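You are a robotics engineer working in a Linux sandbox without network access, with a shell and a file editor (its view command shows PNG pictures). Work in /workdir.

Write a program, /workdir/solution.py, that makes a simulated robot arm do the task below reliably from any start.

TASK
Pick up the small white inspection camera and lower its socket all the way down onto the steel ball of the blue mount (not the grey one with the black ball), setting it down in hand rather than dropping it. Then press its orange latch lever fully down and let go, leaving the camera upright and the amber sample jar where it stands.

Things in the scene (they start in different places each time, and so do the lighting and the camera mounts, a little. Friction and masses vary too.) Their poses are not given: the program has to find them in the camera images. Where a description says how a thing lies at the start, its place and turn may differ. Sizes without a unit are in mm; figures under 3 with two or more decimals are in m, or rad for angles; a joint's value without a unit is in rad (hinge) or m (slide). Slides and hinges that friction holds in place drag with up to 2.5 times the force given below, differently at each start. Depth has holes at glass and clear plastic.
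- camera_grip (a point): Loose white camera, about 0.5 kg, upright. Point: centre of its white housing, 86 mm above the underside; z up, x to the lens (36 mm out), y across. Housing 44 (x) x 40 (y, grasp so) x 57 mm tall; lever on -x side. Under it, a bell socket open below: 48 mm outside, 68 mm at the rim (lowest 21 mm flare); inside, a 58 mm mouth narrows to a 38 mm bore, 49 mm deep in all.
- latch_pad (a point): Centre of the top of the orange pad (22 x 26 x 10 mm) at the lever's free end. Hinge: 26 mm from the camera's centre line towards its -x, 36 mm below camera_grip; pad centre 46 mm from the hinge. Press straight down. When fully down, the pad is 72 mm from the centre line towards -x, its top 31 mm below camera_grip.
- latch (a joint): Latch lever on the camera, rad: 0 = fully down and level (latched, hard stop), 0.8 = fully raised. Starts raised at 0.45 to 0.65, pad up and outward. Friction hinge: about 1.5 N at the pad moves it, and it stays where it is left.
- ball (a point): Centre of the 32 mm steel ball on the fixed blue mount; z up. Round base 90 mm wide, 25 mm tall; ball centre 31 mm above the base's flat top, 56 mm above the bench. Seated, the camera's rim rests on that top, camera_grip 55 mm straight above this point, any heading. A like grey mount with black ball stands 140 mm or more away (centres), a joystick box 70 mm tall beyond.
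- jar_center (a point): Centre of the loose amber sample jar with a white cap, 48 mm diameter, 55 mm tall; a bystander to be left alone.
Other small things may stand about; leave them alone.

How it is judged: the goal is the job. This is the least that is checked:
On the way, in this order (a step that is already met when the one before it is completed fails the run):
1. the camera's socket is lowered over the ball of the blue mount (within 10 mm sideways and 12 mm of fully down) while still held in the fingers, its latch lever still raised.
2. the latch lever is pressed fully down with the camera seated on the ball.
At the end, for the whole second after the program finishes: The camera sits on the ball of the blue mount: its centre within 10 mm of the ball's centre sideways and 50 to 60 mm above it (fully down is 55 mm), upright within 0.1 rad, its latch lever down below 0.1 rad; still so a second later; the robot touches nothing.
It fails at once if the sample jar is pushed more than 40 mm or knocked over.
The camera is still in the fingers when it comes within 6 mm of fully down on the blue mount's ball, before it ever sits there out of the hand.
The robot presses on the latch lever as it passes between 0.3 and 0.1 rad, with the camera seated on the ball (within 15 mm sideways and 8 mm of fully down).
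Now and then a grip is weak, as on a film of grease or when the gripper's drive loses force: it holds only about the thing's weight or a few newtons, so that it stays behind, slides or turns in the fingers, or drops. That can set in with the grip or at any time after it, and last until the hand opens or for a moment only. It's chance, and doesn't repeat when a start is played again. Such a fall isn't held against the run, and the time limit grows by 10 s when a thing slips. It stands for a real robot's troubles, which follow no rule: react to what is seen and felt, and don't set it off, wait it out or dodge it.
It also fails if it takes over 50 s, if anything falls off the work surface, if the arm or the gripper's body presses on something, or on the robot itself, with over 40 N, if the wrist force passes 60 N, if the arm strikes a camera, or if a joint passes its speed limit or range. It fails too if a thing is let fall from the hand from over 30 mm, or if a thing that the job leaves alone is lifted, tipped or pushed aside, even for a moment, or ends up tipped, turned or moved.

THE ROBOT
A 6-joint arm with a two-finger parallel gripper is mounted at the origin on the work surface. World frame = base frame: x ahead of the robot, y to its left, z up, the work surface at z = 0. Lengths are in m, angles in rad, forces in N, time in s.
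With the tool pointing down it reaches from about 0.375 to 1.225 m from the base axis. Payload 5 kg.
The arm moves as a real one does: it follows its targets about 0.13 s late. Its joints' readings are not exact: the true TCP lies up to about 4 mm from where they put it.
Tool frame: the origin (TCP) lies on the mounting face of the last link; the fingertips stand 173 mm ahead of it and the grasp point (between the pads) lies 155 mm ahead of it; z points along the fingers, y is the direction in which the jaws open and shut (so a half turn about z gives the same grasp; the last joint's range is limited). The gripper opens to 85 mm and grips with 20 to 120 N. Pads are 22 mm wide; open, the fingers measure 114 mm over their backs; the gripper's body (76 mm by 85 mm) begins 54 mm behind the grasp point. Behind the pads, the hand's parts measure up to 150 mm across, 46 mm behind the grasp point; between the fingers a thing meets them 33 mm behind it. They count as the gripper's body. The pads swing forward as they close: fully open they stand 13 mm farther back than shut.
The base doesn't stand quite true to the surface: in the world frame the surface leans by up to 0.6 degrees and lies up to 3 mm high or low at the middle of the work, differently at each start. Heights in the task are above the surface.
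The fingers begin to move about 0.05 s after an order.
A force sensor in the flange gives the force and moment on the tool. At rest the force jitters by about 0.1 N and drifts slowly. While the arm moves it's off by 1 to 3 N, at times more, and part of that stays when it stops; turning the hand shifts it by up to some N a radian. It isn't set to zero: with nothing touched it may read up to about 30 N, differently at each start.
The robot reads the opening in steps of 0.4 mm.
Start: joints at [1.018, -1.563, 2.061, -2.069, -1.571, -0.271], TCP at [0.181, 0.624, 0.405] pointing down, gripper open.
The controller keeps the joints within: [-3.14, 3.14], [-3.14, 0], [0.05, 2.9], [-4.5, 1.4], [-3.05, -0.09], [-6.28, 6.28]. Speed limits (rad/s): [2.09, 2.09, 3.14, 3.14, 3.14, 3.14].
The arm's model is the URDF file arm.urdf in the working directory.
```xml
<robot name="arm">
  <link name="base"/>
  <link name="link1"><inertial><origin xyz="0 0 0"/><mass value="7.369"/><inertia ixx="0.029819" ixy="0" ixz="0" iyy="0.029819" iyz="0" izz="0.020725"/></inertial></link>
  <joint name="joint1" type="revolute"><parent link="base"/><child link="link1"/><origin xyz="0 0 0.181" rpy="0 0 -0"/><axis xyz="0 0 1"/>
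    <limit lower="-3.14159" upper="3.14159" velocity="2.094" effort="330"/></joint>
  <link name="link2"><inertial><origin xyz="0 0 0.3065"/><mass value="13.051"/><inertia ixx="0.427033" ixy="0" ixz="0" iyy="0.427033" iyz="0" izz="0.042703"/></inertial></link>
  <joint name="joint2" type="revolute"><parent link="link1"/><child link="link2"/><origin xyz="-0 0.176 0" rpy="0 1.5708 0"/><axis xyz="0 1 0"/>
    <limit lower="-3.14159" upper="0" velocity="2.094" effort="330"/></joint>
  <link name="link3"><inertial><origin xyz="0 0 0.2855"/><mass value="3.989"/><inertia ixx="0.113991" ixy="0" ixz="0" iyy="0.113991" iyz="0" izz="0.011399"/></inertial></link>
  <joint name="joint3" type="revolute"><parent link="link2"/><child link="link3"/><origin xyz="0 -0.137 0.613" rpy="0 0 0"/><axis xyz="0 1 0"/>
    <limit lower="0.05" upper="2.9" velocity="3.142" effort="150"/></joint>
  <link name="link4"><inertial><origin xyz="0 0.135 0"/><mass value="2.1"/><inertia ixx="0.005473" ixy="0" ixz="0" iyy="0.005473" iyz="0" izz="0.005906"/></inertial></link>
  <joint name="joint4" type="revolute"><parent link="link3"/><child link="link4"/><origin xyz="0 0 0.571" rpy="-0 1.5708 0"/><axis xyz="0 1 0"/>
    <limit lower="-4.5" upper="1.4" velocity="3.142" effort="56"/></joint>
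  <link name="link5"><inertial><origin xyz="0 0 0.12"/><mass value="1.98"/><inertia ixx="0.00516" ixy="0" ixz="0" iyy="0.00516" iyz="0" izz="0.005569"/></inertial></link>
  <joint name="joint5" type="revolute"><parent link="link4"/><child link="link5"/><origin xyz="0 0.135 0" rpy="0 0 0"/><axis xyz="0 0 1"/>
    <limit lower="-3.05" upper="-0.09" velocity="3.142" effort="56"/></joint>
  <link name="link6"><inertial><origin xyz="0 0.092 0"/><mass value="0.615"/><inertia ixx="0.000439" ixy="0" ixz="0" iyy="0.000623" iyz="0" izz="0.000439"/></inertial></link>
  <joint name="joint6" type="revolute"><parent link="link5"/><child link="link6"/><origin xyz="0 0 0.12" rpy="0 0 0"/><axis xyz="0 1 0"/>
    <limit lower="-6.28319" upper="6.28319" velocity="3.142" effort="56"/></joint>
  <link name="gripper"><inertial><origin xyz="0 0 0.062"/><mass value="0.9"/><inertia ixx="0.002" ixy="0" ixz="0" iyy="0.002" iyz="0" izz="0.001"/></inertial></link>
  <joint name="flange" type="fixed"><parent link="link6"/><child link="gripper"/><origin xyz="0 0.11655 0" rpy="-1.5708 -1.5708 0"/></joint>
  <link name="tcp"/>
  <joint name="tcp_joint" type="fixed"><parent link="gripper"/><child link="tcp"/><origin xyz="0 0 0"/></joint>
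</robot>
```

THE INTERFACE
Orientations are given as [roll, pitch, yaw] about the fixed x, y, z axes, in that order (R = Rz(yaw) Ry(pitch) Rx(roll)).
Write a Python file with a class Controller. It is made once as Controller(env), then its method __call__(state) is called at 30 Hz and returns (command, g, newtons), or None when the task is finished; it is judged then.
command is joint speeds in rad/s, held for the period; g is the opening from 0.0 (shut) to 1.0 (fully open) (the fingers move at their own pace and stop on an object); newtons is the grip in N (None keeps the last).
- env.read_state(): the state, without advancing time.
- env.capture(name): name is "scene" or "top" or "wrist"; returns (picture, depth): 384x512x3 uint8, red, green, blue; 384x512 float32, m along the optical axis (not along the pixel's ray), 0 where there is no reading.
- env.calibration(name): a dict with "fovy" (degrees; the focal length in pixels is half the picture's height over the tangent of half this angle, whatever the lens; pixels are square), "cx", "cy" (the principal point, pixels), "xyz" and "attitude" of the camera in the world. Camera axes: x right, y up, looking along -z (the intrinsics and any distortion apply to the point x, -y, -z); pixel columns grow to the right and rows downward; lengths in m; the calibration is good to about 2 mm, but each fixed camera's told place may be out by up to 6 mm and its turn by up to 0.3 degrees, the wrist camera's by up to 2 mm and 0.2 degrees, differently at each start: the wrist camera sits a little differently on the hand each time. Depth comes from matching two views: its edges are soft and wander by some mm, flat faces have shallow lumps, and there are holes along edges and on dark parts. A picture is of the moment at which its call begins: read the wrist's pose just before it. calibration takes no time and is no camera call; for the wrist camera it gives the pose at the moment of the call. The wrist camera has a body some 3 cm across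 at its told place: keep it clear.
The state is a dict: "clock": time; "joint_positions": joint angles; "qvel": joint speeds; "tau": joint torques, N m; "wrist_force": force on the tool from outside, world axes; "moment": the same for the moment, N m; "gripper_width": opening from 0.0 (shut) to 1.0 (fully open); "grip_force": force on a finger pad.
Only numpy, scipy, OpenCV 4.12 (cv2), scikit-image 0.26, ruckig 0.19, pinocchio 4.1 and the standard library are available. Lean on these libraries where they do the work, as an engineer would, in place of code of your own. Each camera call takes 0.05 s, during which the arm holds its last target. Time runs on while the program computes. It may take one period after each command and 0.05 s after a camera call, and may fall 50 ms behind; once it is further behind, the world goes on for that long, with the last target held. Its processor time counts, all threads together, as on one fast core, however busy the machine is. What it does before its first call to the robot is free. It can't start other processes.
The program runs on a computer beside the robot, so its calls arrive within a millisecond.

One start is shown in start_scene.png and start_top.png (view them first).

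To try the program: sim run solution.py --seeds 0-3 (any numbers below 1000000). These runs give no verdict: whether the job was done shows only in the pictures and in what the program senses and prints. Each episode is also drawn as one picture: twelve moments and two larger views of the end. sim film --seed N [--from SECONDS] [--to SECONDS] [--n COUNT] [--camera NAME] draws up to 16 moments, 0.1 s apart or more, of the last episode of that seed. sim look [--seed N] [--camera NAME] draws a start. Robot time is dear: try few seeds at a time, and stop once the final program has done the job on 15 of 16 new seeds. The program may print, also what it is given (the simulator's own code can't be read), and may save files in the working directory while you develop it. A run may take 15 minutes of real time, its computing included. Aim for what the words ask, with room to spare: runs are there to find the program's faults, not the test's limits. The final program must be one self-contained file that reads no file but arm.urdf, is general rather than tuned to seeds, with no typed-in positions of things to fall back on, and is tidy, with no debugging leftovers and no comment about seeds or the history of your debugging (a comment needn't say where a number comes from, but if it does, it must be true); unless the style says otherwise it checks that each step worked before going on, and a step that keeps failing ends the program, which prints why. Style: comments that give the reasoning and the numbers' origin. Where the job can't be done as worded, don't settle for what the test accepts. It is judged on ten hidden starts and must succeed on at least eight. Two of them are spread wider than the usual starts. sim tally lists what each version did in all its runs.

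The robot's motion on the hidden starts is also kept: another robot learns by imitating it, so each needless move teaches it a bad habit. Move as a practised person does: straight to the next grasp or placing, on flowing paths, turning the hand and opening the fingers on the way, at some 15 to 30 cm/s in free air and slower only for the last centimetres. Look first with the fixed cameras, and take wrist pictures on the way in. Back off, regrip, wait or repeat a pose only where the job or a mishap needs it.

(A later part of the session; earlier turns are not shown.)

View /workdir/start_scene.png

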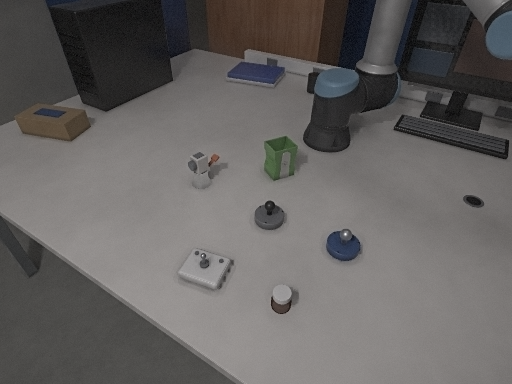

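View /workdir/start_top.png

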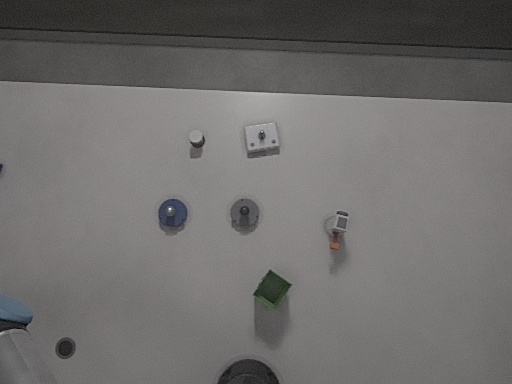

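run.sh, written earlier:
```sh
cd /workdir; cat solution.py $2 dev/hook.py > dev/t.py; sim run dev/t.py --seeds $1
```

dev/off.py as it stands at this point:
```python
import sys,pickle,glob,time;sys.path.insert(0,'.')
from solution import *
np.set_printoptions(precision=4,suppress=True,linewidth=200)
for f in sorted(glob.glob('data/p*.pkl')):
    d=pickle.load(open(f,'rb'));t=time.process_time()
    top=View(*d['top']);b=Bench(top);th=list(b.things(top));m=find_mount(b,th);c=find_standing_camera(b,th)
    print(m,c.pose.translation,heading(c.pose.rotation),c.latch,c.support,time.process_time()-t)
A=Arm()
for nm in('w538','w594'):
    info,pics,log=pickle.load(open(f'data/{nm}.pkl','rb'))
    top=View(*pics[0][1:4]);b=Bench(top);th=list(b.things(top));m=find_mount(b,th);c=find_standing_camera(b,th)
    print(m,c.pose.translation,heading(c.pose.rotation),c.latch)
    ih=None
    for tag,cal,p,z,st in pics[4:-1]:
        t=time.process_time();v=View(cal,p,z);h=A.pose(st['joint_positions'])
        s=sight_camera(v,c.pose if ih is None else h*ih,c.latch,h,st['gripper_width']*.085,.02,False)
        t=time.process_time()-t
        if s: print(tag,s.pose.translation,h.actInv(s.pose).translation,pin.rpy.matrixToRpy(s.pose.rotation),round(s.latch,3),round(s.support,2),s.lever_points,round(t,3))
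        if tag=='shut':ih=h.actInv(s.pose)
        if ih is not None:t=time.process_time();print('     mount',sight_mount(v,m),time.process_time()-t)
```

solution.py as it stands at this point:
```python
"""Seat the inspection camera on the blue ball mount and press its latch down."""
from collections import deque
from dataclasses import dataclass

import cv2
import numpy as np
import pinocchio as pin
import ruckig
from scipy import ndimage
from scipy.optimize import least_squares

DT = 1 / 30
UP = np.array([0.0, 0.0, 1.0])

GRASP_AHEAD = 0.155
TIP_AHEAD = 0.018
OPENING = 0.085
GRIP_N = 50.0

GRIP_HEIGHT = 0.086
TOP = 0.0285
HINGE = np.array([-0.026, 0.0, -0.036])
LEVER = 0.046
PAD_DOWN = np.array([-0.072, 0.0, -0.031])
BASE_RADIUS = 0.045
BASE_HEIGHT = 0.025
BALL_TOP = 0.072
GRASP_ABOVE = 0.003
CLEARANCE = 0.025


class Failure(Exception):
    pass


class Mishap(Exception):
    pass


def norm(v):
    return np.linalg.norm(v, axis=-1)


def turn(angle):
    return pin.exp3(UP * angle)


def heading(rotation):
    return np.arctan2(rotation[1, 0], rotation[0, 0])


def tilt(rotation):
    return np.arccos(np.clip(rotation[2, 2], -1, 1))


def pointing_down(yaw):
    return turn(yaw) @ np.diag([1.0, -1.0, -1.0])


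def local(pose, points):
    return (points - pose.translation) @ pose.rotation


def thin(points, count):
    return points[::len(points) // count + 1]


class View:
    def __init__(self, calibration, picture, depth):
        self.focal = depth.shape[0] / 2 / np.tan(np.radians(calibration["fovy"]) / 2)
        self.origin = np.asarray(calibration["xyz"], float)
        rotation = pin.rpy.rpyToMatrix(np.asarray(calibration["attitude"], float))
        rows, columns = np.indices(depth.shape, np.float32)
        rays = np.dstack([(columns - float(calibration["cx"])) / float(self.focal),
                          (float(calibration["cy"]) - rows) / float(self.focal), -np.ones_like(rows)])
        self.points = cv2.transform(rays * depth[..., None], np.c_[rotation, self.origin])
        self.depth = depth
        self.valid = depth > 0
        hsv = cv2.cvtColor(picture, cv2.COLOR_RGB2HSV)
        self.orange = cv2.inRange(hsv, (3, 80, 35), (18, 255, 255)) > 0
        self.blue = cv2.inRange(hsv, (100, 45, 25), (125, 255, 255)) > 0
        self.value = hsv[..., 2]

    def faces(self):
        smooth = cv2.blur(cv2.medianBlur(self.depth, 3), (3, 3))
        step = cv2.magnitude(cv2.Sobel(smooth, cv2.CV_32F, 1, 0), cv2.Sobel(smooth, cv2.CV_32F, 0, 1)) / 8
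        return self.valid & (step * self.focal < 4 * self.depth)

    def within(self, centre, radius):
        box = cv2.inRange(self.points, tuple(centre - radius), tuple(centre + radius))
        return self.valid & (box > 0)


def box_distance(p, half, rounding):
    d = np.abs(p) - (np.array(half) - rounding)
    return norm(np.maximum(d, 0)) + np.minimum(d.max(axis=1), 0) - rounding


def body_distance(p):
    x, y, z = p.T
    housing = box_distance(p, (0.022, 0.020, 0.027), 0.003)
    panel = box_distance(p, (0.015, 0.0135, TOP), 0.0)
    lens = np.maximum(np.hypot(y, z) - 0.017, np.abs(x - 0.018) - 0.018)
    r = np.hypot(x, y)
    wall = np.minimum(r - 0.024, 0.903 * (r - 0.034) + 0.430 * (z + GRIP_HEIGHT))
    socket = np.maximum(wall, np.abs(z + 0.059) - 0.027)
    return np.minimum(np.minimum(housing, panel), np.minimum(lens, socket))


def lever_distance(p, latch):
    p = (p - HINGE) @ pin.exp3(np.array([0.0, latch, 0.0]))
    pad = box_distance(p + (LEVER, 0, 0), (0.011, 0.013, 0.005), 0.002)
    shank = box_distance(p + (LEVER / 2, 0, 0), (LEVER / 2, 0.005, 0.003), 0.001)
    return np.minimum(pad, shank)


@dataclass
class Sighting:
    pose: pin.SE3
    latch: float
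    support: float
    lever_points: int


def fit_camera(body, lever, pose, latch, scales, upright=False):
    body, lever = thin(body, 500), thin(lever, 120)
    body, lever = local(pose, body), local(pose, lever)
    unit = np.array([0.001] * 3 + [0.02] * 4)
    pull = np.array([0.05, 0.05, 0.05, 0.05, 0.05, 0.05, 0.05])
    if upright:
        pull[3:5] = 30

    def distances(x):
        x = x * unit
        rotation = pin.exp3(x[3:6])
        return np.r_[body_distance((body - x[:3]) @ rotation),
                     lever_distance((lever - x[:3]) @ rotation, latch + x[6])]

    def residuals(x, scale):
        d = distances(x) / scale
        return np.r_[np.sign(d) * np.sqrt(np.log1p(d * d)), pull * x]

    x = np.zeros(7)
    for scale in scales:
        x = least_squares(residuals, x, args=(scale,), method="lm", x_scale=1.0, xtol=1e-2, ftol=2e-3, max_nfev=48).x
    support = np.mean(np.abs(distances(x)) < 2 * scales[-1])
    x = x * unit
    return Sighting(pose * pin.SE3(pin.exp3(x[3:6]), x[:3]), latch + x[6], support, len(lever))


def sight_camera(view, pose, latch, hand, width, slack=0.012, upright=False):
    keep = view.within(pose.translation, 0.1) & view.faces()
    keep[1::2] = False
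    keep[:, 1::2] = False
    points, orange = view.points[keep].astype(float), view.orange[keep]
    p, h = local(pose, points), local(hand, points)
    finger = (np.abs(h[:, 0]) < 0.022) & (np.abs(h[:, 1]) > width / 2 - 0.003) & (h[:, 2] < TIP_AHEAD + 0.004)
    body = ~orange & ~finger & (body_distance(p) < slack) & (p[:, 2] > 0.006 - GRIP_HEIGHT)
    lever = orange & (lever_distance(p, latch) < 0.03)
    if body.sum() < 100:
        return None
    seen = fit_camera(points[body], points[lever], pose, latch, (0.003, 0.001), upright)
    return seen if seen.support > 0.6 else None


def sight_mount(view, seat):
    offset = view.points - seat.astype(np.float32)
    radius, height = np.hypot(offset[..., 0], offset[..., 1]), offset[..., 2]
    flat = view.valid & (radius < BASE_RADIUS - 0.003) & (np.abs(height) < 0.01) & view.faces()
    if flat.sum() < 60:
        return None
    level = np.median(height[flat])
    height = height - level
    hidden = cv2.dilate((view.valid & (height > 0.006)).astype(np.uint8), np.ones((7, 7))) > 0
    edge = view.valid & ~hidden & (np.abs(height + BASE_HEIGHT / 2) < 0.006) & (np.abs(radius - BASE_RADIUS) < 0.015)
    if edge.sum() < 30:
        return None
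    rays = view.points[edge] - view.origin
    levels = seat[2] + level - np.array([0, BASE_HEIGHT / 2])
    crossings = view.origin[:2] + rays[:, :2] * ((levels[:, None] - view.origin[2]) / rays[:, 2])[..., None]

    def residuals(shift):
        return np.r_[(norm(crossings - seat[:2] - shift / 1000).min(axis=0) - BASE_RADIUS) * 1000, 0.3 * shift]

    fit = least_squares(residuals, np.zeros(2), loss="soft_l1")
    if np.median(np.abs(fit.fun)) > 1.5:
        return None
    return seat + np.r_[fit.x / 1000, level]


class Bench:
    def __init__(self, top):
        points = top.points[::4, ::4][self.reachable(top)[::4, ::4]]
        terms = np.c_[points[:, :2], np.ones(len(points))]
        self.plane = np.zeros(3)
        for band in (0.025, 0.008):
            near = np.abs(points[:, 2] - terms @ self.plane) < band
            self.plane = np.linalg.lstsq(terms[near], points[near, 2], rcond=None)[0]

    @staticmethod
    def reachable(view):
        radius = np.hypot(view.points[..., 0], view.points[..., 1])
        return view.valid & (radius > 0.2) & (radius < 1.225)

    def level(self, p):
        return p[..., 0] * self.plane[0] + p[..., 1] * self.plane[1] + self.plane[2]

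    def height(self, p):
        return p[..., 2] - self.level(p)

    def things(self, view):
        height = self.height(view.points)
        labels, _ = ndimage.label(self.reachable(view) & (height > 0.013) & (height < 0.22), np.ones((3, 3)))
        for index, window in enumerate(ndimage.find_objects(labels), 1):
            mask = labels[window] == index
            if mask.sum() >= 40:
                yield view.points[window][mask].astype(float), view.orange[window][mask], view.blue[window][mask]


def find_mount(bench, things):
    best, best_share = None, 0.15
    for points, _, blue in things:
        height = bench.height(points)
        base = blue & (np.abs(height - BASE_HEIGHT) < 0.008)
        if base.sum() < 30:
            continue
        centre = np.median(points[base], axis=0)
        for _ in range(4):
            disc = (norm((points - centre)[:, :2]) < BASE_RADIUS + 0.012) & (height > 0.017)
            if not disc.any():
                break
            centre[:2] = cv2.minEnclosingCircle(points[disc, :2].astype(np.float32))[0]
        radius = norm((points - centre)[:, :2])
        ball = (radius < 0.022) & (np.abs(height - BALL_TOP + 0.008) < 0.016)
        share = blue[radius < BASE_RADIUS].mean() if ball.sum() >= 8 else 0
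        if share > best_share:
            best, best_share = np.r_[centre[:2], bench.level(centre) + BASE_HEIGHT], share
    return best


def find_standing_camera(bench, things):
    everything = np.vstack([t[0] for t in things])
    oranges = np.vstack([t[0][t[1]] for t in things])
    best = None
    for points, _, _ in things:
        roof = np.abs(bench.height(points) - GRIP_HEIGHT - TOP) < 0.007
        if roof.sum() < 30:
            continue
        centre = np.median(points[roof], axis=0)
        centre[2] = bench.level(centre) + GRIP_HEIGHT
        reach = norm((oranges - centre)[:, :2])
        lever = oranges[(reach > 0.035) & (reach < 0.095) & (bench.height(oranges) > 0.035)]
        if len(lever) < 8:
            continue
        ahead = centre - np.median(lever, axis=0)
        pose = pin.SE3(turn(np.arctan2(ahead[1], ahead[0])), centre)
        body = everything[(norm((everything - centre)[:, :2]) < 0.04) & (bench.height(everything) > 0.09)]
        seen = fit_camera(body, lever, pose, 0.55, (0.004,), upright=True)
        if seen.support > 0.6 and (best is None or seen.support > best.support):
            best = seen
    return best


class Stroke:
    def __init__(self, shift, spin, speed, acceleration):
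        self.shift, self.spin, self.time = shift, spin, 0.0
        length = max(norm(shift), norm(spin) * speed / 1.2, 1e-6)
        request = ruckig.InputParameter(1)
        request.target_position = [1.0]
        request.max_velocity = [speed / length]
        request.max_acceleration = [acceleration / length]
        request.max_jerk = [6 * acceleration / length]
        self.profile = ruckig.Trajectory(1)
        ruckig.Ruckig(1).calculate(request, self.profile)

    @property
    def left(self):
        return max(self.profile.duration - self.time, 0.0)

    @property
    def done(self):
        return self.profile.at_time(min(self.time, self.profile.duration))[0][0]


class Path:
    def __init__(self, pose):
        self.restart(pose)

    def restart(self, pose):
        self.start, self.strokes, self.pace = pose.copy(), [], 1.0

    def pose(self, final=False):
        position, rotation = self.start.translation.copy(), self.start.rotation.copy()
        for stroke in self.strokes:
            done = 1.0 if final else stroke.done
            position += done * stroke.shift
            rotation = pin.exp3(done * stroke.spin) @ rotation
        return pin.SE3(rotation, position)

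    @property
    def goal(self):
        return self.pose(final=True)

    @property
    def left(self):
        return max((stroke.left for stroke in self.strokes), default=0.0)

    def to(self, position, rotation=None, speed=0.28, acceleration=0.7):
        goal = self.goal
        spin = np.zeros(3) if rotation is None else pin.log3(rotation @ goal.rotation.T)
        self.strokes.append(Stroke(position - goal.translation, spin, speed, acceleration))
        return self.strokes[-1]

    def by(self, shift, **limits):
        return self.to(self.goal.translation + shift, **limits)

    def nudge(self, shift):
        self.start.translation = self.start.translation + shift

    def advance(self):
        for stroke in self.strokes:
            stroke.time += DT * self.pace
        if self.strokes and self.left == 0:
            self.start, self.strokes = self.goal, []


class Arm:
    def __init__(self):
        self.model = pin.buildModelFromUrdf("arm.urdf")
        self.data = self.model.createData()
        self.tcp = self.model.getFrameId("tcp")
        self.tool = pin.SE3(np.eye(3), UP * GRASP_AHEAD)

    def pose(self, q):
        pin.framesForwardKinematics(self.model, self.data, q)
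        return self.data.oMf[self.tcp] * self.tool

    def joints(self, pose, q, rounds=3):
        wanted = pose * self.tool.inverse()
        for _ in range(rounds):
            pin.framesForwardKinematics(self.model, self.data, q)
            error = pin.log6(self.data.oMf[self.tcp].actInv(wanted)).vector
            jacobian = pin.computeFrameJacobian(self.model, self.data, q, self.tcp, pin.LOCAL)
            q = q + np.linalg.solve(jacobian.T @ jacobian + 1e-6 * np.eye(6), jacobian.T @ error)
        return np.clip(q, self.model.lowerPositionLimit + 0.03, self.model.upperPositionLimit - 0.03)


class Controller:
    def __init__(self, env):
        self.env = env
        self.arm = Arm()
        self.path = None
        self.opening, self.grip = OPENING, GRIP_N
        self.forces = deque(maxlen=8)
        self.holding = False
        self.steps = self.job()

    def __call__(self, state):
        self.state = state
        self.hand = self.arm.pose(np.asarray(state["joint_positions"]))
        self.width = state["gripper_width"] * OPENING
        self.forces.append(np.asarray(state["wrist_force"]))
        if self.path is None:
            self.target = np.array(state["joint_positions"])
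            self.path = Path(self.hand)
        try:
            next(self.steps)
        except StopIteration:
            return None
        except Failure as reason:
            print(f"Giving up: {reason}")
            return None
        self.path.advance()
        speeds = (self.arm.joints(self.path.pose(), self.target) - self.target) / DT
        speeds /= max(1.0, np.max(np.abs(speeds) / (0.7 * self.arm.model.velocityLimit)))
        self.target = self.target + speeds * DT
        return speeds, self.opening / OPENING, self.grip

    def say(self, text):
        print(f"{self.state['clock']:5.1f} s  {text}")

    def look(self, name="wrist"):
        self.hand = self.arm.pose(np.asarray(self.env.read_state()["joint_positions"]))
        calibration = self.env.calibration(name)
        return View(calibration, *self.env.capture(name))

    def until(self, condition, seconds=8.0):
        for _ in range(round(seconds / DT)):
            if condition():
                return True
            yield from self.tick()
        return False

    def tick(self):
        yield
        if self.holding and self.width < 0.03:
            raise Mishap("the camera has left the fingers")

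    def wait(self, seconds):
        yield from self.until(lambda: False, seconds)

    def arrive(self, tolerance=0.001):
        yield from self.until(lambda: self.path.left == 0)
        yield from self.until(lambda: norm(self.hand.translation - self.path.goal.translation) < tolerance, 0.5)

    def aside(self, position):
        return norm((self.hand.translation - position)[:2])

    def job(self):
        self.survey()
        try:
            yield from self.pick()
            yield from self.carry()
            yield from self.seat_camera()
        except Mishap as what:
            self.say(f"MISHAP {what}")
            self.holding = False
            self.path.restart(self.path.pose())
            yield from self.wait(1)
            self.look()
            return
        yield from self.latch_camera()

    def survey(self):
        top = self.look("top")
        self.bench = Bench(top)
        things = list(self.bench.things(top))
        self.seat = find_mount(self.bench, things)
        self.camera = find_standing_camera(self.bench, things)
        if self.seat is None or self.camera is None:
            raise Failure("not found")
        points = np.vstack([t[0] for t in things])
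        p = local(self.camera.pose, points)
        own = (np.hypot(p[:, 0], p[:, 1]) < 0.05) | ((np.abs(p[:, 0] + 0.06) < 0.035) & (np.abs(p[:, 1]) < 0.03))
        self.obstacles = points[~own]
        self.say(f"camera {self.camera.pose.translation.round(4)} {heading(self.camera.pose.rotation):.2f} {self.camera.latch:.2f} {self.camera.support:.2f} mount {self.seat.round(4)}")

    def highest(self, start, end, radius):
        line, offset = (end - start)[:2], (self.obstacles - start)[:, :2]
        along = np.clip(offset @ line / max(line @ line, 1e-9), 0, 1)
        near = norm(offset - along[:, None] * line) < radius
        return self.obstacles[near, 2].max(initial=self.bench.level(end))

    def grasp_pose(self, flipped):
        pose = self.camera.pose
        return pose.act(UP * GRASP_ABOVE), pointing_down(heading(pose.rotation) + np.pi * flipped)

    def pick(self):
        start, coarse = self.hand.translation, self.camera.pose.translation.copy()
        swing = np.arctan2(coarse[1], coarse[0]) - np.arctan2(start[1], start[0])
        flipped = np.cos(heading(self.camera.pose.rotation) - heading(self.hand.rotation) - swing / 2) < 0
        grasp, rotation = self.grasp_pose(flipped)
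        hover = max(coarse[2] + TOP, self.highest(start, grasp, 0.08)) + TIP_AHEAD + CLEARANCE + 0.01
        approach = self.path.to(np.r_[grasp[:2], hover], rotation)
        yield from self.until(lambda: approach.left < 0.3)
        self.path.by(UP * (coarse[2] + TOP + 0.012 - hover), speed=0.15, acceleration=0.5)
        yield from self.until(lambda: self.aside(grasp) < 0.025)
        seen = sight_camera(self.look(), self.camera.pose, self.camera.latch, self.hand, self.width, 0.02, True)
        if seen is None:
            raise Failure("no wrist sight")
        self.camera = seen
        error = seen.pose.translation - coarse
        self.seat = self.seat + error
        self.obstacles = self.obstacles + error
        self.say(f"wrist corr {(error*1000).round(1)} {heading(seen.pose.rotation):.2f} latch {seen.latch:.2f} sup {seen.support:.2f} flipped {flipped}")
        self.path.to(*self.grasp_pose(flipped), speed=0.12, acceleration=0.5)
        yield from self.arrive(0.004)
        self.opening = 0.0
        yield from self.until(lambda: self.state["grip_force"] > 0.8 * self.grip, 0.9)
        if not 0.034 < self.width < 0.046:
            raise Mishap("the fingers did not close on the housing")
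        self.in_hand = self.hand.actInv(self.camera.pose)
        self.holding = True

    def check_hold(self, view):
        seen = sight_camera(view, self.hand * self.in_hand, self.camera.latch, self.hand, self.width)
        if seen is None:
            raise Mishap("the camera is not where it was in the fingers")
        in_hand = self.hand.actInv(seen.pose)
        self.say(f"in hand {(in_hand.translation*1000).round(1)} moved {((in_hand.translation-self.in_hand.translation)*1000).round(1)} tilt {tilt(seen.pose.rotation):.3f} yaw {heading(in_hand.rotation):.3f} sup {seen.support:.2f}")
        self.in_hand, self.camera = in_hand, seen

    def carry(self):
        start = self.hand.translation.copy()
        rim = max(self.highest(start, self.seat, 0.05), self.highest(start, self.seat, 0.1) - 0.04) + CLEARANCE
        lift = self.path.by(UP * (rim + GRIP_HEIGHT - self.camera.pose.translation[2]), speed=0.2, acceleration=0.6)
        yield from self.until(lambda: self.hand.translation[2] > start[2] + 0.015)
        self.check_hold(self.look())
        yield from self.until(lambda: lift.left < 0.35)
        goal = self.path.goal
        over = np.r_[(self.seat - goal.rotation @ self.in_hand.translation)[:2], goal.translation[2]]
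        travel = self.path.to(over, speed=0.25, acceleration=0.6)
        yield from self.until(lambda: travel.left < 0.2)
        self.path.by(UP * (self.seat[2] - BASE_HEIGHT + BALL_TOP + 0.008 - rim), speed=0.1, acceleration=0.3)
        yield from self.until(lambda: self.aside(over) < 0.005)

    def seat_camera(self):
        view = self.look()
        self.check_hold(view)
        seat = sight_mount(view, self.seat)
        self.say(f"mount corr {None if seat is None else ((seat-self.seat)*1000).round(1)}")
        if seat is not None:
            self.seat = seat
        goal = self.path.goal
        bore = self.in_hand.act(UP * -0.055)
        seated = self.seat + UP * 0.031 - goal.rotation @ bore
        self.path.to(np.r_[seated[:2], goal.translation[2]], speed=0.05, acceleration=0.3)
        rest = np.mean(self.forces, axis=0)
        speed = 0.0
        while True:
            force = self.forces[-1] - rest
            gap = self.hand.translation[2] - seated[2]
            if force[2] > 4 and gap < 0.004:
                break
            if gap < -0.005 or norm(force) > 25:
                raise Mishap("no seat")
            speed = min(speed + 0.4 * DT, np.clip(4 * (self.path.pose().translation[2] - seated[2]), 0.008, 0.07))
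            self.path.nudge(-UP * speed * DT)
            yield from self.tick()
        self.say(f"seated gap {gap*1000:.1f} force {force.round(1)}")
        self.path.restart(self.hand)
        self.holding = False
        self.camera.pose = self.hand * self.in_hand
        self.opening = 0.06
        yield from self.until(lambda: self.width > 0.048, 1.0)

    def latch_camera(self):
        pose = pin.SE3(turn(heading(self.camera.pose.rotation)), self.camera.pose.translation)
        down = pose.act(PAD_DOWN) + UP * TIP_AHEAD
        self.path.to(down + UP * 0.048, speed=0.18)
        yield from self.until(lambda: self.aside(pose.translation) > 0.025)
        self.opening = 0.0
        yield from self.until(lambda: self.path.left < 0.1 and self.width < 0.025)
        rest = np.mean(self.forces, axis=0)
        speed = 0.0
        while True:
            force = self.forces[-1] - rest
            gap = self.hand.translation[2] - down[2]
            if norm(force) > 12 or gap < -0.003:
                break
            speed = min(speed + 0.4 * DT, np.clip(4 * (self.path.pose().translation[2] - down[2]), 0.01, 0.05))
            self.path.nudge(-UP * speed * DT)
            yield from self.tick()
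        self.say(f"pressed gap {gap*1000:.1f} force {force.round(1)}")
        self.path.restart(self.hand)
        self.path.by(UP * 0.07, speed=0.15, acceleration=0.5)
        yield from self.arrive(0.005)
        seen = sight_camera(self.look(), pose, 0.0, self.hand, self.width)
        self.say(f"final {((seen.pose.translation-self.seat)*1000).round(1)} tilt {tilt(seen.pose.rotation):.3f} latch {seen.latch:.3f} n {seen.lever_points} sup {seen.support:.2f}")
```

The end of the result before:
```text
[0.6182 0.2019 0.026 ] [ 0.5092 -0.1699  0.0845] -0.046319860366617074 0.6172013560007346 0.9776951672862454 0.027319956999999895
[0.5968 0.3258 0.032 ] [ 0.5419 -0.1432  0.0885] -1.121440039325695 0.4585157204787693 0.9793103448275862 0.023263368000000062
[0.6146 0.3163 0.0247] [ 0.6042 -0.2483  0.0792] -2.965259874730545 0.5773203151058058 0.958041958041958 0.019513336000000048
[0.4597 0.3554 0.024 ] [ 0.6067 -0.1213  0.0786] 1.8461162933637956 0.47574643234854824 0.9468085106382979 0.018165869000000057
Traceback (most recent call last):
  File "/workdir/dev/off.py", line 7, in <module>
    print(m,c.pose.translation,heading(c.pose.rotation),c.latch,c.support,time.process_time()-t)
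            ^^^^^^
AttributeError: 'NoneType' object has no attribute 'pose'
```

```bash
cd /workdir; cat > dev/c.py <<'E'
import sys,pickle,glob,time;sys.path.insert(0,'.')
from solution import *
for f in sorted(glob.glob('data/p*.pkl')):
    d=pickle.load(open(f,'rb'))
    for n in('top','scene'):
        top=View(*d[n]);b=Bench(View(*d['top']));hsv=cv2.cvtColor(d[n][1],cv2.COLOR_RGB2HSV)
        k=(hsv[...,1]>60)&((hsv[...,0]<25)|(hsv[...,0]>170))&(b.height(top.points)>.05)&(top.points[...,0]>.35)&(top.points[...,0]<.8)&top.valid&(abs(top.points[...,1])<.4)&(hsv[...,2]>30)
        print(f,n,k.sum(),(k&top.orange).sum(),np.percentile(hsv[k],[10,50,90],axis=0).T.tolist() if k.any() else 0)
d=pickle.load(open('data/p4.pkl','rb'));top=View(*d['top']);b=Bench(top);print(b.plane)
for p,o,bl in b.things(top):print(len(p),p.mean(0),o.sum(),bl.sum(),(abs(b.height(p)-.1145)<.007).sum())
E
python dev/c.py
```

```text
data/p0.pkl top 70 67 [[9.0, 9.0, 10.0], [88.9, 114.0, 140.2], [61.0, 108.0, 117.1]]
data/p0.pkl scene 52 40 [[9.0, 10.0, 10.0], [70.1, 98.5, 120.0], [102.0, 114.0, 125.8]]
data/p1.pkl top 66 55 [[9.0, 9.0, 10.0], [75.0, 105.0, 131.0], [92.0, 109.5, 135.0]]
data/p1.pkl scene 35 19 [[9.0, 9.0, 10.0], [69.0, 81.0, 100.0], [92.0, 98.0, 107.80000000000001]]
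data/p2.pkl top 63 54 [[9.0, 9.0, 10.0], [73.2, 113.0, 134.0], [75.2, 91.0, 103.80000000000001]]
data/p2.pkl scene 47 25 [[8.600000000000001, 9.0, 10.0], [67.0, 81.0, 96.0], [76.2, 97.0, 116.4]]
data/p3.pkl top 64 60 [[9.0, 9.0, 9.0], [84.6, 110.0, 124.7], [80.7, 117.0, 131.7]]
data/p3.pkl scene 62 41 [[7.1000000000000005, 8.0, 8.0], [69.0, 88.0, 101.0], [82.2, 111.5, 125.0]]
data/p4.pkl top 12 4 [[6.0, 7.0, 7.0], [63.1, 68.5, 92.5], [60.8, 89.0, 108.4]]
data/p4.pkl scene 46 43 [[8.0, 8.0, 9.0], [83.0, 100.0, 122.5], [45.5, 108.0, 121.5]]
data/p5.pkl top 58 57 [[9.0, 10.0, 10.0], [94.0, 122.0, 137.3], [82.0, 95.0, 109.60000000000001]]
data/p5.pkl scene 39 25 [[10.0, 10.0, 11.0], [65.0, 85.0, 94.2], [94.0, 110.0, 127.0]]
data/p6.pkl top 62 55 [[7.0, 8.0, 9.0], [79.7, 114.5, 136.0], [90.1, 117.0, 129.8]]
data/p6.pkl scene 28 12 [[8.0, 8.0, 9.0], [65.4, 77.5, 92.80000000000001], [74.8, 97.0, 117.3]]
[-0.00053409  0.00935291  0.00115672]
892 [ 0.69978445 -0.12905149  0.02597161] 0 0 0
194 [0.74647429 0.25225151 0.05132809] 0 0 0
477 [ 0.46670225 -0.18373452  0.07482598] 5 0 126
657 [ 0.44063536 -0.03299074  0.02981316] 0 578 0
642 [0.48093434 0.31114704 0.03055407] 0 0 0
```

```bash
cd /workdir; cat > dev/ed.py <<'E'
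import re
s=open('solution.py').read()
def between(a,b,new):
    global s
    i=s.index(a);j=s.index(b,i);s=s[:i]+new+s[j:]
between('        hsv = cv2.cvtColor','    def faces','''        self.warmth = picture[..., 0].astype(np.int16) - picture[..., 2]

''')
between('def fit_camera','def sight_mount','''def fit_camera(points, pose, latch, scales, upright=False):
    points = local(pose, points)
    unit = np.array([0.001] * 3 + [0.02] * 4)
    pull = np.full(7, 0.05)
    if upright:
        pull[3:5] = 30

    def distances(x):
        x = x * unit
        p = (points - x[:3]) @ pin.exp3(x[3:6])
        return np.array([body_distance(p), lever_distance(p, latch + x[6])])

    def residuals(x, scale):
        d = distances(x).min(axis=0) / scale
        return np.r_[np.sign(d) * np.sqrt(np.log1p(d * d)), pull * x]

    x = np.zeros(7)
    for scale in scales:
        x = least_squares(residuals, x, args=(scale,), method="lm", x_scale=1.0, xtol=1e-2, ftol=2e-3, max_nfev=8).x
    on = np.abs(distances(x)) < 2 * scales[-1]
    x = x * unit
    return Sighting(pose * pin.SE3(pin.exp3(x[3:6]), x[:3]), latch + x[6], on.any(axis=0).mean(), on[1].sum())


def sight_camera(view, pose, latch, hand, width, slack=0.012, upright=False):
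    points = thin(view.points[view.within(pose.translation, 0.1) & view.faces()], 12000).astype(float)
    p, h = local(pose, points), local(hand, points)
    finger = (np.abs(h[:, 0]) < 0.022) & (np.abs(h[:, 1]) > width / 2 - 0.003) & (h[:, 2] < TIP_AHEAD + 0.004)
    behind = p[:, 0] < -0.04
    body = ~finger & ~behind & (body_distance(p) < slack) & (p[:, 2] > 0.006 - GRIP_HEIGHT)
    lever = ~finger & behind & (lever_distance(p, latch) < 0.02)
    if body.sum() < 100:
        return None
    seen = fit_camera(np.vstack([thin(points[body], 450), thin(points[lever], 100)]), pose, latch, (0.003, 0.001), upright)
    return seen if seen.support > 0.6 else None


''')
between('    def things','class Stroke','''    def patches(self, view, low, high, pixels):
        height = self.height(view.points)
        labels, _ = ndimage.label(self.reachable(view) & (height > low) & (height < high), np.ones((3, 3)))
        found = (view.points[window][labels[window] == index]
                 for index, window in enumerate(ndimage.find_objects(labels), 1))
        return [patch.astype(float) for patch in found if len(patch) >= pixels]


def warmth_at(view, centre, radius):
    warmth = view.warmth[view.within(centre, radius)]
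    return warmth if len(warmth) else np.zeros(1)


def find_mount(bench, top, scene):
    best, best_blue = None, 8
    for ball in bench.patches(top, 0.05, 0.085, 12):
        centre = np.median(ball, axis=0)
        if norm((ball - centre)[:, :2]).max() > 0.035:
            continue
        points = top.points[top.within(centre, 0.09)].astype(float)
        height = bench.height(points)
        for _ in range(3):
            radius = norm((points - centre)[:, :2])
            centre = points[(radius < BASE_RADIUS + 0.012) & (height > BASE_HEIGHT / 2)].mean(axis=0)
        flat = np.abs(height[(radius > 0.028) & (radius < 0.04)] - BASE_HEIGHT) < 0.008
        free = height[(radius > 0.052) & (radius < 0.06)] < BASE_HEIGHT / 2
        if flat.sum() < 0.6 * max(len(flat), 1) or free.sum() < 0.6 * max(len(free), 1):
            continue
        centre[2] = bench.level(centre) + BASE_HEIGHT
        blue = max(-np.percentile(warmth_at(view, centre, 0.033), 30) for view in (top, scene))
        if blue > best_blue:
            best, best_blue = centre, blue
    return best


def find_standing_camera(bench, top, scene):
    best, best_score = None, 0.7
    for roof in bench.patches(top, 0.107, 0.125, 40):
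        centre = np.median(roof, axis=0)
        if norm((roof - centre)[:, :2]).max() > 0.05:
            continue
        centre[2] = bench.level(centre) + GRIP_HEIGHT
        points = top.points[top.within(centre, 0.09)].astype(float)
        radius, height = norm((points - centre)[:, :2]), bench.height(points)
        ring = points[(radius > 0.048) & (radius < 0.085) & (height > 0.04) & (height < 0.1)]
        if len(ring) < 8:
            continue
        pad = ring[(norm(ring[:, None] - ring) < 0.016).sum(axis=1).argmax()]
        pad_points = ring[norm(ring - pad) < 0.025]
        ahead = centre - pad_points.mean(axis=0)
        pose = pin.SE3(turn(np.arctan2(ahead[1], ahead[0])), centre)
        seen = fit_camera(np.vstack([points[(radius < 0.04) & (height > 0.09)], pad_points]), pose, 0.55, (0.004,), True)
        orange = max(np.percentile(warmth_at(view, pad, 0.02), 80) for view in (top, scene))
        score = seen.support + 0.3 * (orange > 20)
        if score > best_score:
            best, best_score = seen, score
    return best


''')
between('        top = self.look("top")','        p = local(self.camera.pose, points)','''        top, scene = self.look("top"), self.look("scene")
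        self.bench = Bench(top)
        self.seat = find_mount(self.bench, top, scene)
        self.camera = find_standing_camera(self.bench, top, scene)
        if self.seat is None or self.camera is None:
            raise Failure("not found")
        points = np.vstack(self.bench.patches(top, 0.015, 0.22, 20))
''')
open('solution.py','w').write(s)
s=open('dev/off.py').read()
s=s.replace("th=list(b.things(top));m=find_mount(b,th);c=find_standing_camera(b,th)","m=find_mount(b,top,sc);c=find_standing_camera(b,top,sc)").replace("top=View(*d['top']);","top=View(*d['top']);sc=View(*d['scene']);").replace("top=View(*pics[0][1:4]);","top=sc=View(*pics[0][1:4]);")
open('dev/off.py','w').write(s)
E
python dev/ed.py; OMP_NUM_THREADS=1 python dev/off.py; python -c "import scipy;print(scipy.__version__)"
```

```text
[0.6154 0.2005 0.026 ] [ 0.5098 -0.1698  0.0846] -0.03411309630995594 0.6157593769475309 0.9882352941176471 0.044201961999999984
[0.594  0.3212 0.032 ] [ 0.5418 -0.1433  0.0885] -1.1171160358638765 0.4539642777457816 0.9964912280701754 0.03655044099999999
[0.6135 0.3143 0.0247] [ 0.6041 -0.248   0.0793] -2.945760184024355 0.5629359380565275 1.0 0.043704829000000056
[0.4591 0.3512 0.024 ] [ 0.6067 -0.1209  0.0786] 1.8477079172751547 0.4788597958494121 0.981203007518797 0.042580068000000026
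[ 0.4405 -0.033   0.0256] [ 0.4642 -0.1688  0.0834] 1.8987191213327685 0.46471539912442933 0.975 0.042092437999999954
[0.5743 0.2542 0.0294] [ 0.5375 -0.0875  0.0866] -3.0019789115593376 0.5552487614758871 0.9881422924901185 0.03694177600000004
[0.5441 0.197  0.0227] [ 0.597  -0.2357  0.0816] -1.2866137098465993 0.6185485633950543 1.0 0.036410155
[0.5937 0.3214 0.0319] [ 0.5411 -0.1439  0.0893] -1.0907785232613827 0.40856945581703863
mv [ 0.538  -0.1427  0.0892] [0.1139 0.0457 0.1352] [-0.0065  0.0129 -1.0165] 0.48 0.97 118 0.028
mv [ 0.537  -0.1423  0.0892] [0.0411 0.0076 0.1324] [ 0.0029 -0.0034 -1.0735] 0.499 1.0 79 0.031
hover [ 0.5373 -0.142   0.0893] [-0.0016  0.001   0.1307] [-0.0055 -0.0056 -1.0691] 0.496 1.0 69 0.027
low [ 0.5372 -0.1421  0.0891] [-0.0016  0.0012  0.0759] [-0.0036 -0.0001 -1.0812] 0.496 1.0 95 0.029
open [ 0.5367 -0.1425  0.0889] [-0.0015  0.0018  0.007 ] [ 0.0021 -0.0013 -1.0653] 0.502 1.0 25 0.037
shut [ 0.5375 -0.1424  0.0889] [-0.0015  0.0012  0.0073] [ 0.0007 -0.0006 -1.0709] 0.497 1.0 28 0.036
     mount None 0.0037099879999999974
held [ 0.5368 -0.1421  0.1922] [-0.0015  0.0013  0.0073] [ 0.0022 -0.0006 -1.0629] 0.498 1.0 97 0.022
     mount None 0.003928403999999941
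mv [0.5575 0.0312 0.1923] [-0.0015  0.0015  0.0073] [ 0.0028 -0.0011 -1.0611] 0.501 1.0 94 0.021
     mount None 0.004382338999999957
mv [0.5685 0.1228 0.1923] [-0.0016  0.001   0.0073] [-0.0005  0.0005 -1.0781] 0.502 1.0 95 0.025
     mount None 0.00975932200000007
mv [0.577  0.1983 0.1923] [-0.0015  0.0013  0.0073] [ 0.0022 -0.002  -1.0754] 0.498 1.0 87 0.023
     mount [0.5877 0.3244 0.0319] 0.008033402000000134
mv [0.5848 0.2657 0.1923] [-0.0015  0.0013  0.0073] [ 0.0027 -0.0012 -1.0704] 0.502 1.0 96 0.022
     mount [0.5879 0.3254 0.032 ] 0.007488276999999988
over [0.5911 0.3199 0.1922] [-0.0014  0.0011  0.0074] [ 0.0024 -0.0013 -1.0675] 0.5 1.0 50 0.023
     mount [0.588  0.3261 0.0319] 0.007999783000000038
[0.5444 0.1974 0.0226] [ 0.5965 -0.2368  0.0806] -1.3210581858427266 0.6077742819663683
mv [ 0.6031 -0.2384  0.0883] [ 0.0553 -0.0083  0.1333] [-0.0873 -0.0314 -1.3262] 0.845 0.62 74 0.029
hover [ 0.6026 -0.237   0.0884] [ 0.0044 -0.0068  0.1317] [-0.0612 -0.054  -1.3103] 0.889 0.64 59 0.03
low [ 0.6028 -0.2369  0.0882] [ 0.0044 -0.0071  0.0768] [-0.0342 -0.0483 -1.3307] 0.886 0.67 62 0.036
open [ 0.6026 -0.2362  0.0884] [ 0.0036 -0.007   0.0018] [-0.0393 -0.0182 -1.314 ] 0.608 0.71 0 0.038
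shut [ 0.5951 -0.2382  0.0884] [0.0033 0.0009 0.002 ] [-0.001  -0.0119 -1.3072] 0.608 0.73 0 0.041
     mount None 0.004459559000000057
held [ 0.5946 -0.2377  0.1974] [0.0032 0.0008 0.0021] [-0.0039 -0.004  -1.3074] 0.743 1.0 1 0.027
     mount None 0.00496817500000013
mv [ 0.5756 -0.076   0.1976] [0.0031 0.0008 0.0021] [-0.0035 -0.0071 -1.2961] 0.686 1.0 1 0.028
     mount None 0.004568786999999963
mv [0.5653 0.009  0.1976] [0.0032 0.0009 0.002 ] [-0.0024 -0.0052 -1.2989] 0.608 1.0 0 0.025
     mount None 0.004769856000000017
mv [0.5569 0.0794 0.1975] [0.0031 0.0006 0.0021] [-0.0067 -0.0068 -1.3017] 0.608 1.0 0 0.028
     mount None 0.005307941000000094
mv [0.5492 0.142  0.1975] [0.0032 0.0006 0.0021] [-0.0048 -0.0077 -1.2991] 0.754 1.0 1 0.032
     mount None 0.005484309000000076
over [0.5427 0.1922 0.1975] [0.0032 0.0008 0.0021] [-0.0068 -0.0063 -1.3026] 0.608 1.0 0 0.022
     mount [0.5485 0.1985 0.0279] 0.008118430999999982
1.16.1
```

```bash
cd /workdir; cat > dev/e.py <<'E'
s=open('solution.py').read()
def between(a,b,new):
    global s
    i=s.index(a);j=s.index(b,i);s=s[:i]+new+s[j:]
def rep(a,b):
    global s
    assert s.count(a)==1,(a,s.count(a)); s=s.replace(a,b)
def save(): open('solution.py','w').write(s)
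E
cat > dev/ed.py <<'E'
exec(open('dev/e.py').read())
between('def fit_camera','def sight_mount','''def fit_camera(points, pose, latch, scale, upright=False):
    points = local(pose, points)
    unit = np.array([0.001] * 3 + [0.02] * 4)
    pull = np.array([0.05] * 6 + [0.3])
    if upright:
        pull[3:5] = 30

    def distances(x):
        x = x * unit
        p = (points - x[:3]) @ pin.exp3(x[3:6])
        return np.array([body_distance(p), lever_distance(p, latch + x[6])]) / scale

    def residuals(x):
        d = distances(x).min(axis=0)
        return np.r_[np.sign(d) * np.sqrt(np.log1p(d * d)), pull * x]

    x = least_squares(residuals, np.zeros(7), method="lm", x_scale=1.0, xtol=1e-2, ftol=2e-3, max_nfev=8).x
    on = np.abs(distances(x)) < 2
    x = x * unit
    return Sighting(pose * pin.SE3(pin.exp3(x[3:6]), x[:3]), latch + x[6], on.any(axis=0).mean(), on[1].sum())


def sight_camera(view, pose, latch, hand, width, slack=0.012, upright=False):
    points = view.points[view.within(pose.translation, 0.1) & view.faces()]
    points = thin(points[points[:, 2] > pose.translation[2] - GRIP_HEIGHT + slack], 6000).astype(float)
    h = local(hand, points)
    points = points[~((np.abs(h[:, 0]) < 0.022) & (np.abs(h[:, 1]) > width / 2 - 0.003) & (h[:, 2] < TIP_AHEAD + 0.004))]
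    for band, scale in ((slack, 0.003), (0.008, 0.001)):
        p = local(pose, points)
        behind = p[:, 0] < -0.04
        body = points[~behind & (body_distance(p) < band)]
        lever = points[behind & (lever_distance(p, latch) < band + 0.01)]
        if len(body) < 100:
            return None
        seen = fit_camera(np.vstack([thin(body, 450), thin(lever, 100)]), pose, latch, scale, upright)
        pose, latch = seen.pose, seen.latch
    return seen if seen.support > 0.75 else None


''')
rep("0.55, (0.004,), True","0.55, 0.004, True")
save()
E
python dev/ed.py; OMP_NUM_THREADS=1 python dev/off.py | grep -v None| tail -24; sh dev/run.sh 0-3
```

```text
shut [ 0.5376 -0.1424  0.0888] [-0.0015  0.0012  0.0073] [ 0.0028 -0.0041 -1.0698] 0.505 1.0 46 0.035
held [ 0.5367 -0.1423  0.1922] [-0.0014  0.0015  0.0073] [ 0.0063 -0.0025 -1.0595] 0.498 1.0 50 0.024
mv [0.5579 0.0313 0.1922] [-0.0014  0.0011  0.0073] [ 0.001  -0.0052 -1.0703] 0.507 1.0 47 0.025
mv [0.5683 0.1224 0.1924] [-0.0013  0.0014  0.0073] [-0.0016 -0.0046 -1.0581] 0.504 1.0 47 0.022
mv [0.5768 0.1982 0.1923] [-0.0015  0.0015  0.0073] [ 0.0073 -0.0022 -1.0606] 0.504 1.0 47 0.024
     mount [0.5877 0.3244 0.0319] 0.007782178999999889
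mv [0.5848 0.2656 0.1923] [-0.0013  0.0013  0.0073] [ 0.0005 -0.0033 -1.0635] 0.499 1.0 48 0.022
     mount [0.5879 0.3254 0.032 ] 0.007555670999999986
over [0.5911 0.3199 0.1922] [-0.0014  0.0011  0.0074] [ 0.0052 -0.0026 -1.0711] 0.501 1.0 49 0.021
     mount [0.588  0.3261 0.0319] 0.008021451000000068
[0.5444 0.1974 0.0226] [ 0.5966 -0.2369  0.0807] -1.3203483498355797 0.5999304287148298
mv [ 0.605  -0.2335  0.0898] [0.1414 0.0187 0.1347] [-0.0346  0.0096 -1.1691] 0.839 0.79 190 0.031
mv [ 0.6026 -0.2364  0.0885] [ 0.0533 -0.0086  0.1331] [-0.0222 -0.0117 -1.3175] 0.859 0.97 72 0.038
hover [ 0.6026 -0.2358  0.0887] [ 0.0033 -0.0071  0.1314] [-0.0093 -0.0059 -1.3499] 0.861 0.98 70 0.035
low [ 0.6011 -0.2361  0.0885] [ 0.0031 -0.0056  0.0765] [-0.0009 -0.0086 -1.2777] 0.868 0.98 77 0.033
open [ 0.6021 -0.236   0.0884] [ 0.0033 -0.0066  0.0018] [-0.0047 -0.0066 -1.3008] 0.6 1.0 0 0.03
shut [ 0.5953 -0.238   0.0884] [0.0032 0.0007 0.0021] [-0.0016 -0.0094 -1.3006] 0.692 1.0 1 0.034
held [ 0.5948 -0.2376  0.1974] [0.0033 0.0006 0.0021] [-0.0081 -0.0063 -1.3005] 0.691 1.0 1 0.02
mv [ 0.5757 -0.0761  0.1975] [0.0032 0.0008 0.0021] [-0.0074 -0.0055 -1.2947] 0.695 1.0 1 0.022
mv [0.5655 0.009  0.1975] [0.0033 0.0007 0.0021] [-0.0057 -0.0075 -1.296 ] 0.6 1.0 0 0.021
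mv [0.5569 0.0791 0.1975] [0.0034 0.0007 0.0021] [-0.0042 -0.0101 -1.2961] 0.6 1.0 0 0.025
mv [0.5492 0.142  0.1975] [0.0032 0.0006 0.0021] [-0.0071 -0.0087 -1.3059] 0.6 1.0 0 0.02
over [0.5431 0.1921 0.1974] [0.0034 0.0004 0.0022] [-0.0157 -0.0133 -1.3039] 0.6 1.0 0 0.024
     mount [0.5485 0.1985 0.0279] 0.009128403000000063
seed 0: ran (14.67 s)
  peaks (forces smoothed over 0.04 s; joint_speed as a share of its limit): {'wrist_N': 12.65, 'joint_speed': 0.32}
  printed:
      0.0 s  camera [ 0.541  -0.1436  0.0892] -1.07 0.43 0.98 mount [0.5937 0.3214 0.0319]
      3.5 s  wrist corr [-0.2 -1.3  0.3] -1.05 latch 0.49 sup 0.96 flipped True
      5.8 s  in hand [0.3 0.7 6.9] moved [0.1 0.8 3.6] tilt 0.019 yaw -3.140 sup 0.98
      8.5 s  in hand [0.1 1.4 8.8] moved [-0.2  0.8  2. ] tilt 0.029 yaw -3.139 sup 0.98
      8.5 s  mount corr [-1.3  2.6 -0.2]
      9.9 s  seated gap -0.1 force [-0.5 -1.9  4.2]
     12.4 s  pressed gap -0.1 force [-3.9  6.3 10.3]
    Traceback (most recent call last):
      File "/workdir/dev/t.py", line 563, in __call__
        try: r=super().__call__(st)
               ~~~~~~~~~~~~~~~~^^^^
      File "/workdir/dev/t.py", line 368, in __call__
        next(self.steps)
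        ~~~~^^^^^^^^^^^^
      File "/workdir/dev/t.py", line 423, in job
        yield from self.latch_camera()
      File "/workdir/dev/t.py", line 549, in latch_camera
        self.say(f"final {((seen.pose.translation-self.seat)*1000).round(1)} tilt {tilt(seen.pose.rotation):.3f} latch {seen.latch:.3f} n {seen.lever_points} sup {seen.support:.2f}")
                            ^^^^^^^^^
    AttributeError: 'NoneType' object has no attribute 'pose'
    
    tag 21256
seed 1: ran (14.5 s)
  peaks (forces smoothed over 0.04 s; joint_speed as a share of its limit): {'wrist_N': 13.41, 'joint_speed': 0.3}
  printed:
      0.0 s  camera [ 0.6066 -0.1214  0.0791] 1.82 0.50 0.99 mount [0.4589 0.3515 0.0239]
      3.6 s  wrist corr [  2.4 -12.3   8.1] 1.78 latch 0.53 sup 1.00 flipped False
      5.2 s  in hand [ 0.1 -0.8  3.7] moved [-0.1 -0.5  0.3] tilt 0.009 yaw -0.001 sup 1.00
      8.0 s  in hand [ 0.  -0.6  3.7] moved [-0.1  0.2  0. ] tilt 0.011 yaw -0.008 sup 1.00
      8.0 s  mount corr [ 3.3  4.7 -3.7]
      9.7 s  seated gap -1.5 force [-0.5 -2.8  6. ]
     12.2 s  pressed gap -0.1 force [ 0.9 -7.1 11.3]
     13.2 s  final [-0.8  2.3 84.4] tilt 0.011 latch 0.030 n 82 sup 1.00
    tag 46251
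seed 2: ran (14.13 s)
  peaks (forces smoothed over 0.04 s; joint_speed as a share of its limit): {'wrist_N': 10.3, 'joint_speed': 0.32}
  printed:
      0.0 s  camera [ 0.6024 -0.2478  0.0802] -2.95 0.56 0.99 mount [0.6127 0.3128 0.0248]
      3.9 s  wrist corr [-7.6 -3.1  3.9] -2.91 latch 0.58 sup 0.98 flipped True
      5.5 s  in hand [0.2 0.6 3.3] moved [0.3 0.8 0.1] tilt 0.008 yaw 3.138 sup 0.98
      8.7 s  in hand [0.1 1.1 3.4] moved [-0.   0.5  0.1] tilt 0.004 yaw 3.138 sup 0.97
      8.7 s  mount corr [-1.6  2.8 -0.4]
     10.3 s  seated gap -1.1 force [-2.6 -1.5  8.2]
     11.8 s  pressed gap 25.5 force [9.5 1.4 8.5]
     12.8 s  final [-3.9  0.5 85. ] tilt 0.026 latch 0.385 n 95 sup 1.00
    tag 36632
seed 3: ran (14.1 s)
  peaks (forces smoothed over 0.04 s; joint_speed as a share of its limit): {'wrist_N': 13.07, 'joint_speed': 0.34}
  printed:
      0.0 s  camera [ 0.512  -0.1692  0.0849] -0.04 0.56 0.98 mount [0.6162 0.2017 0.026 ]
      3.6 s  wrist corr [-3.4  2.1 -0.5] -0.13 latch 0.66 sup 0.99 flipped False
      5.2 s  in hand [0.6 0.4 3.6] moved [0.8 0.5 0.4] tilt 0.014 yaw 0.010 sup 1.00
      7.6 s  in hand [0.5 0.6 3.7] moved [-0.1  0.2  0.1] tilt 0.016 yaw -0.000 sup 1.00
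      7.6 s  mount corr [4.7 3.9 1.8]
      9.3 s  seated gap -1.8 force [-3.2 -1.5  7.9]
     11.8 s  pressed gap -0.9 force [-7.7  0.6 10.3]
     12.8 s  final [ 0.8 -0.6 84.3] tilt 0.027 latch 0.043 n 80 sup 1.00
    tag 66002
seed 0 drawn, picture: /workdir/pics/film_14_0.png
seed 1 drawn, picture: /workdir/pics/film_14_1.png
seed 2 drawn, picture: /workdir/pics/film_14_2.png
seed 3 drawn, picture: /workdir/pics/film_14_3.png
4 run
```

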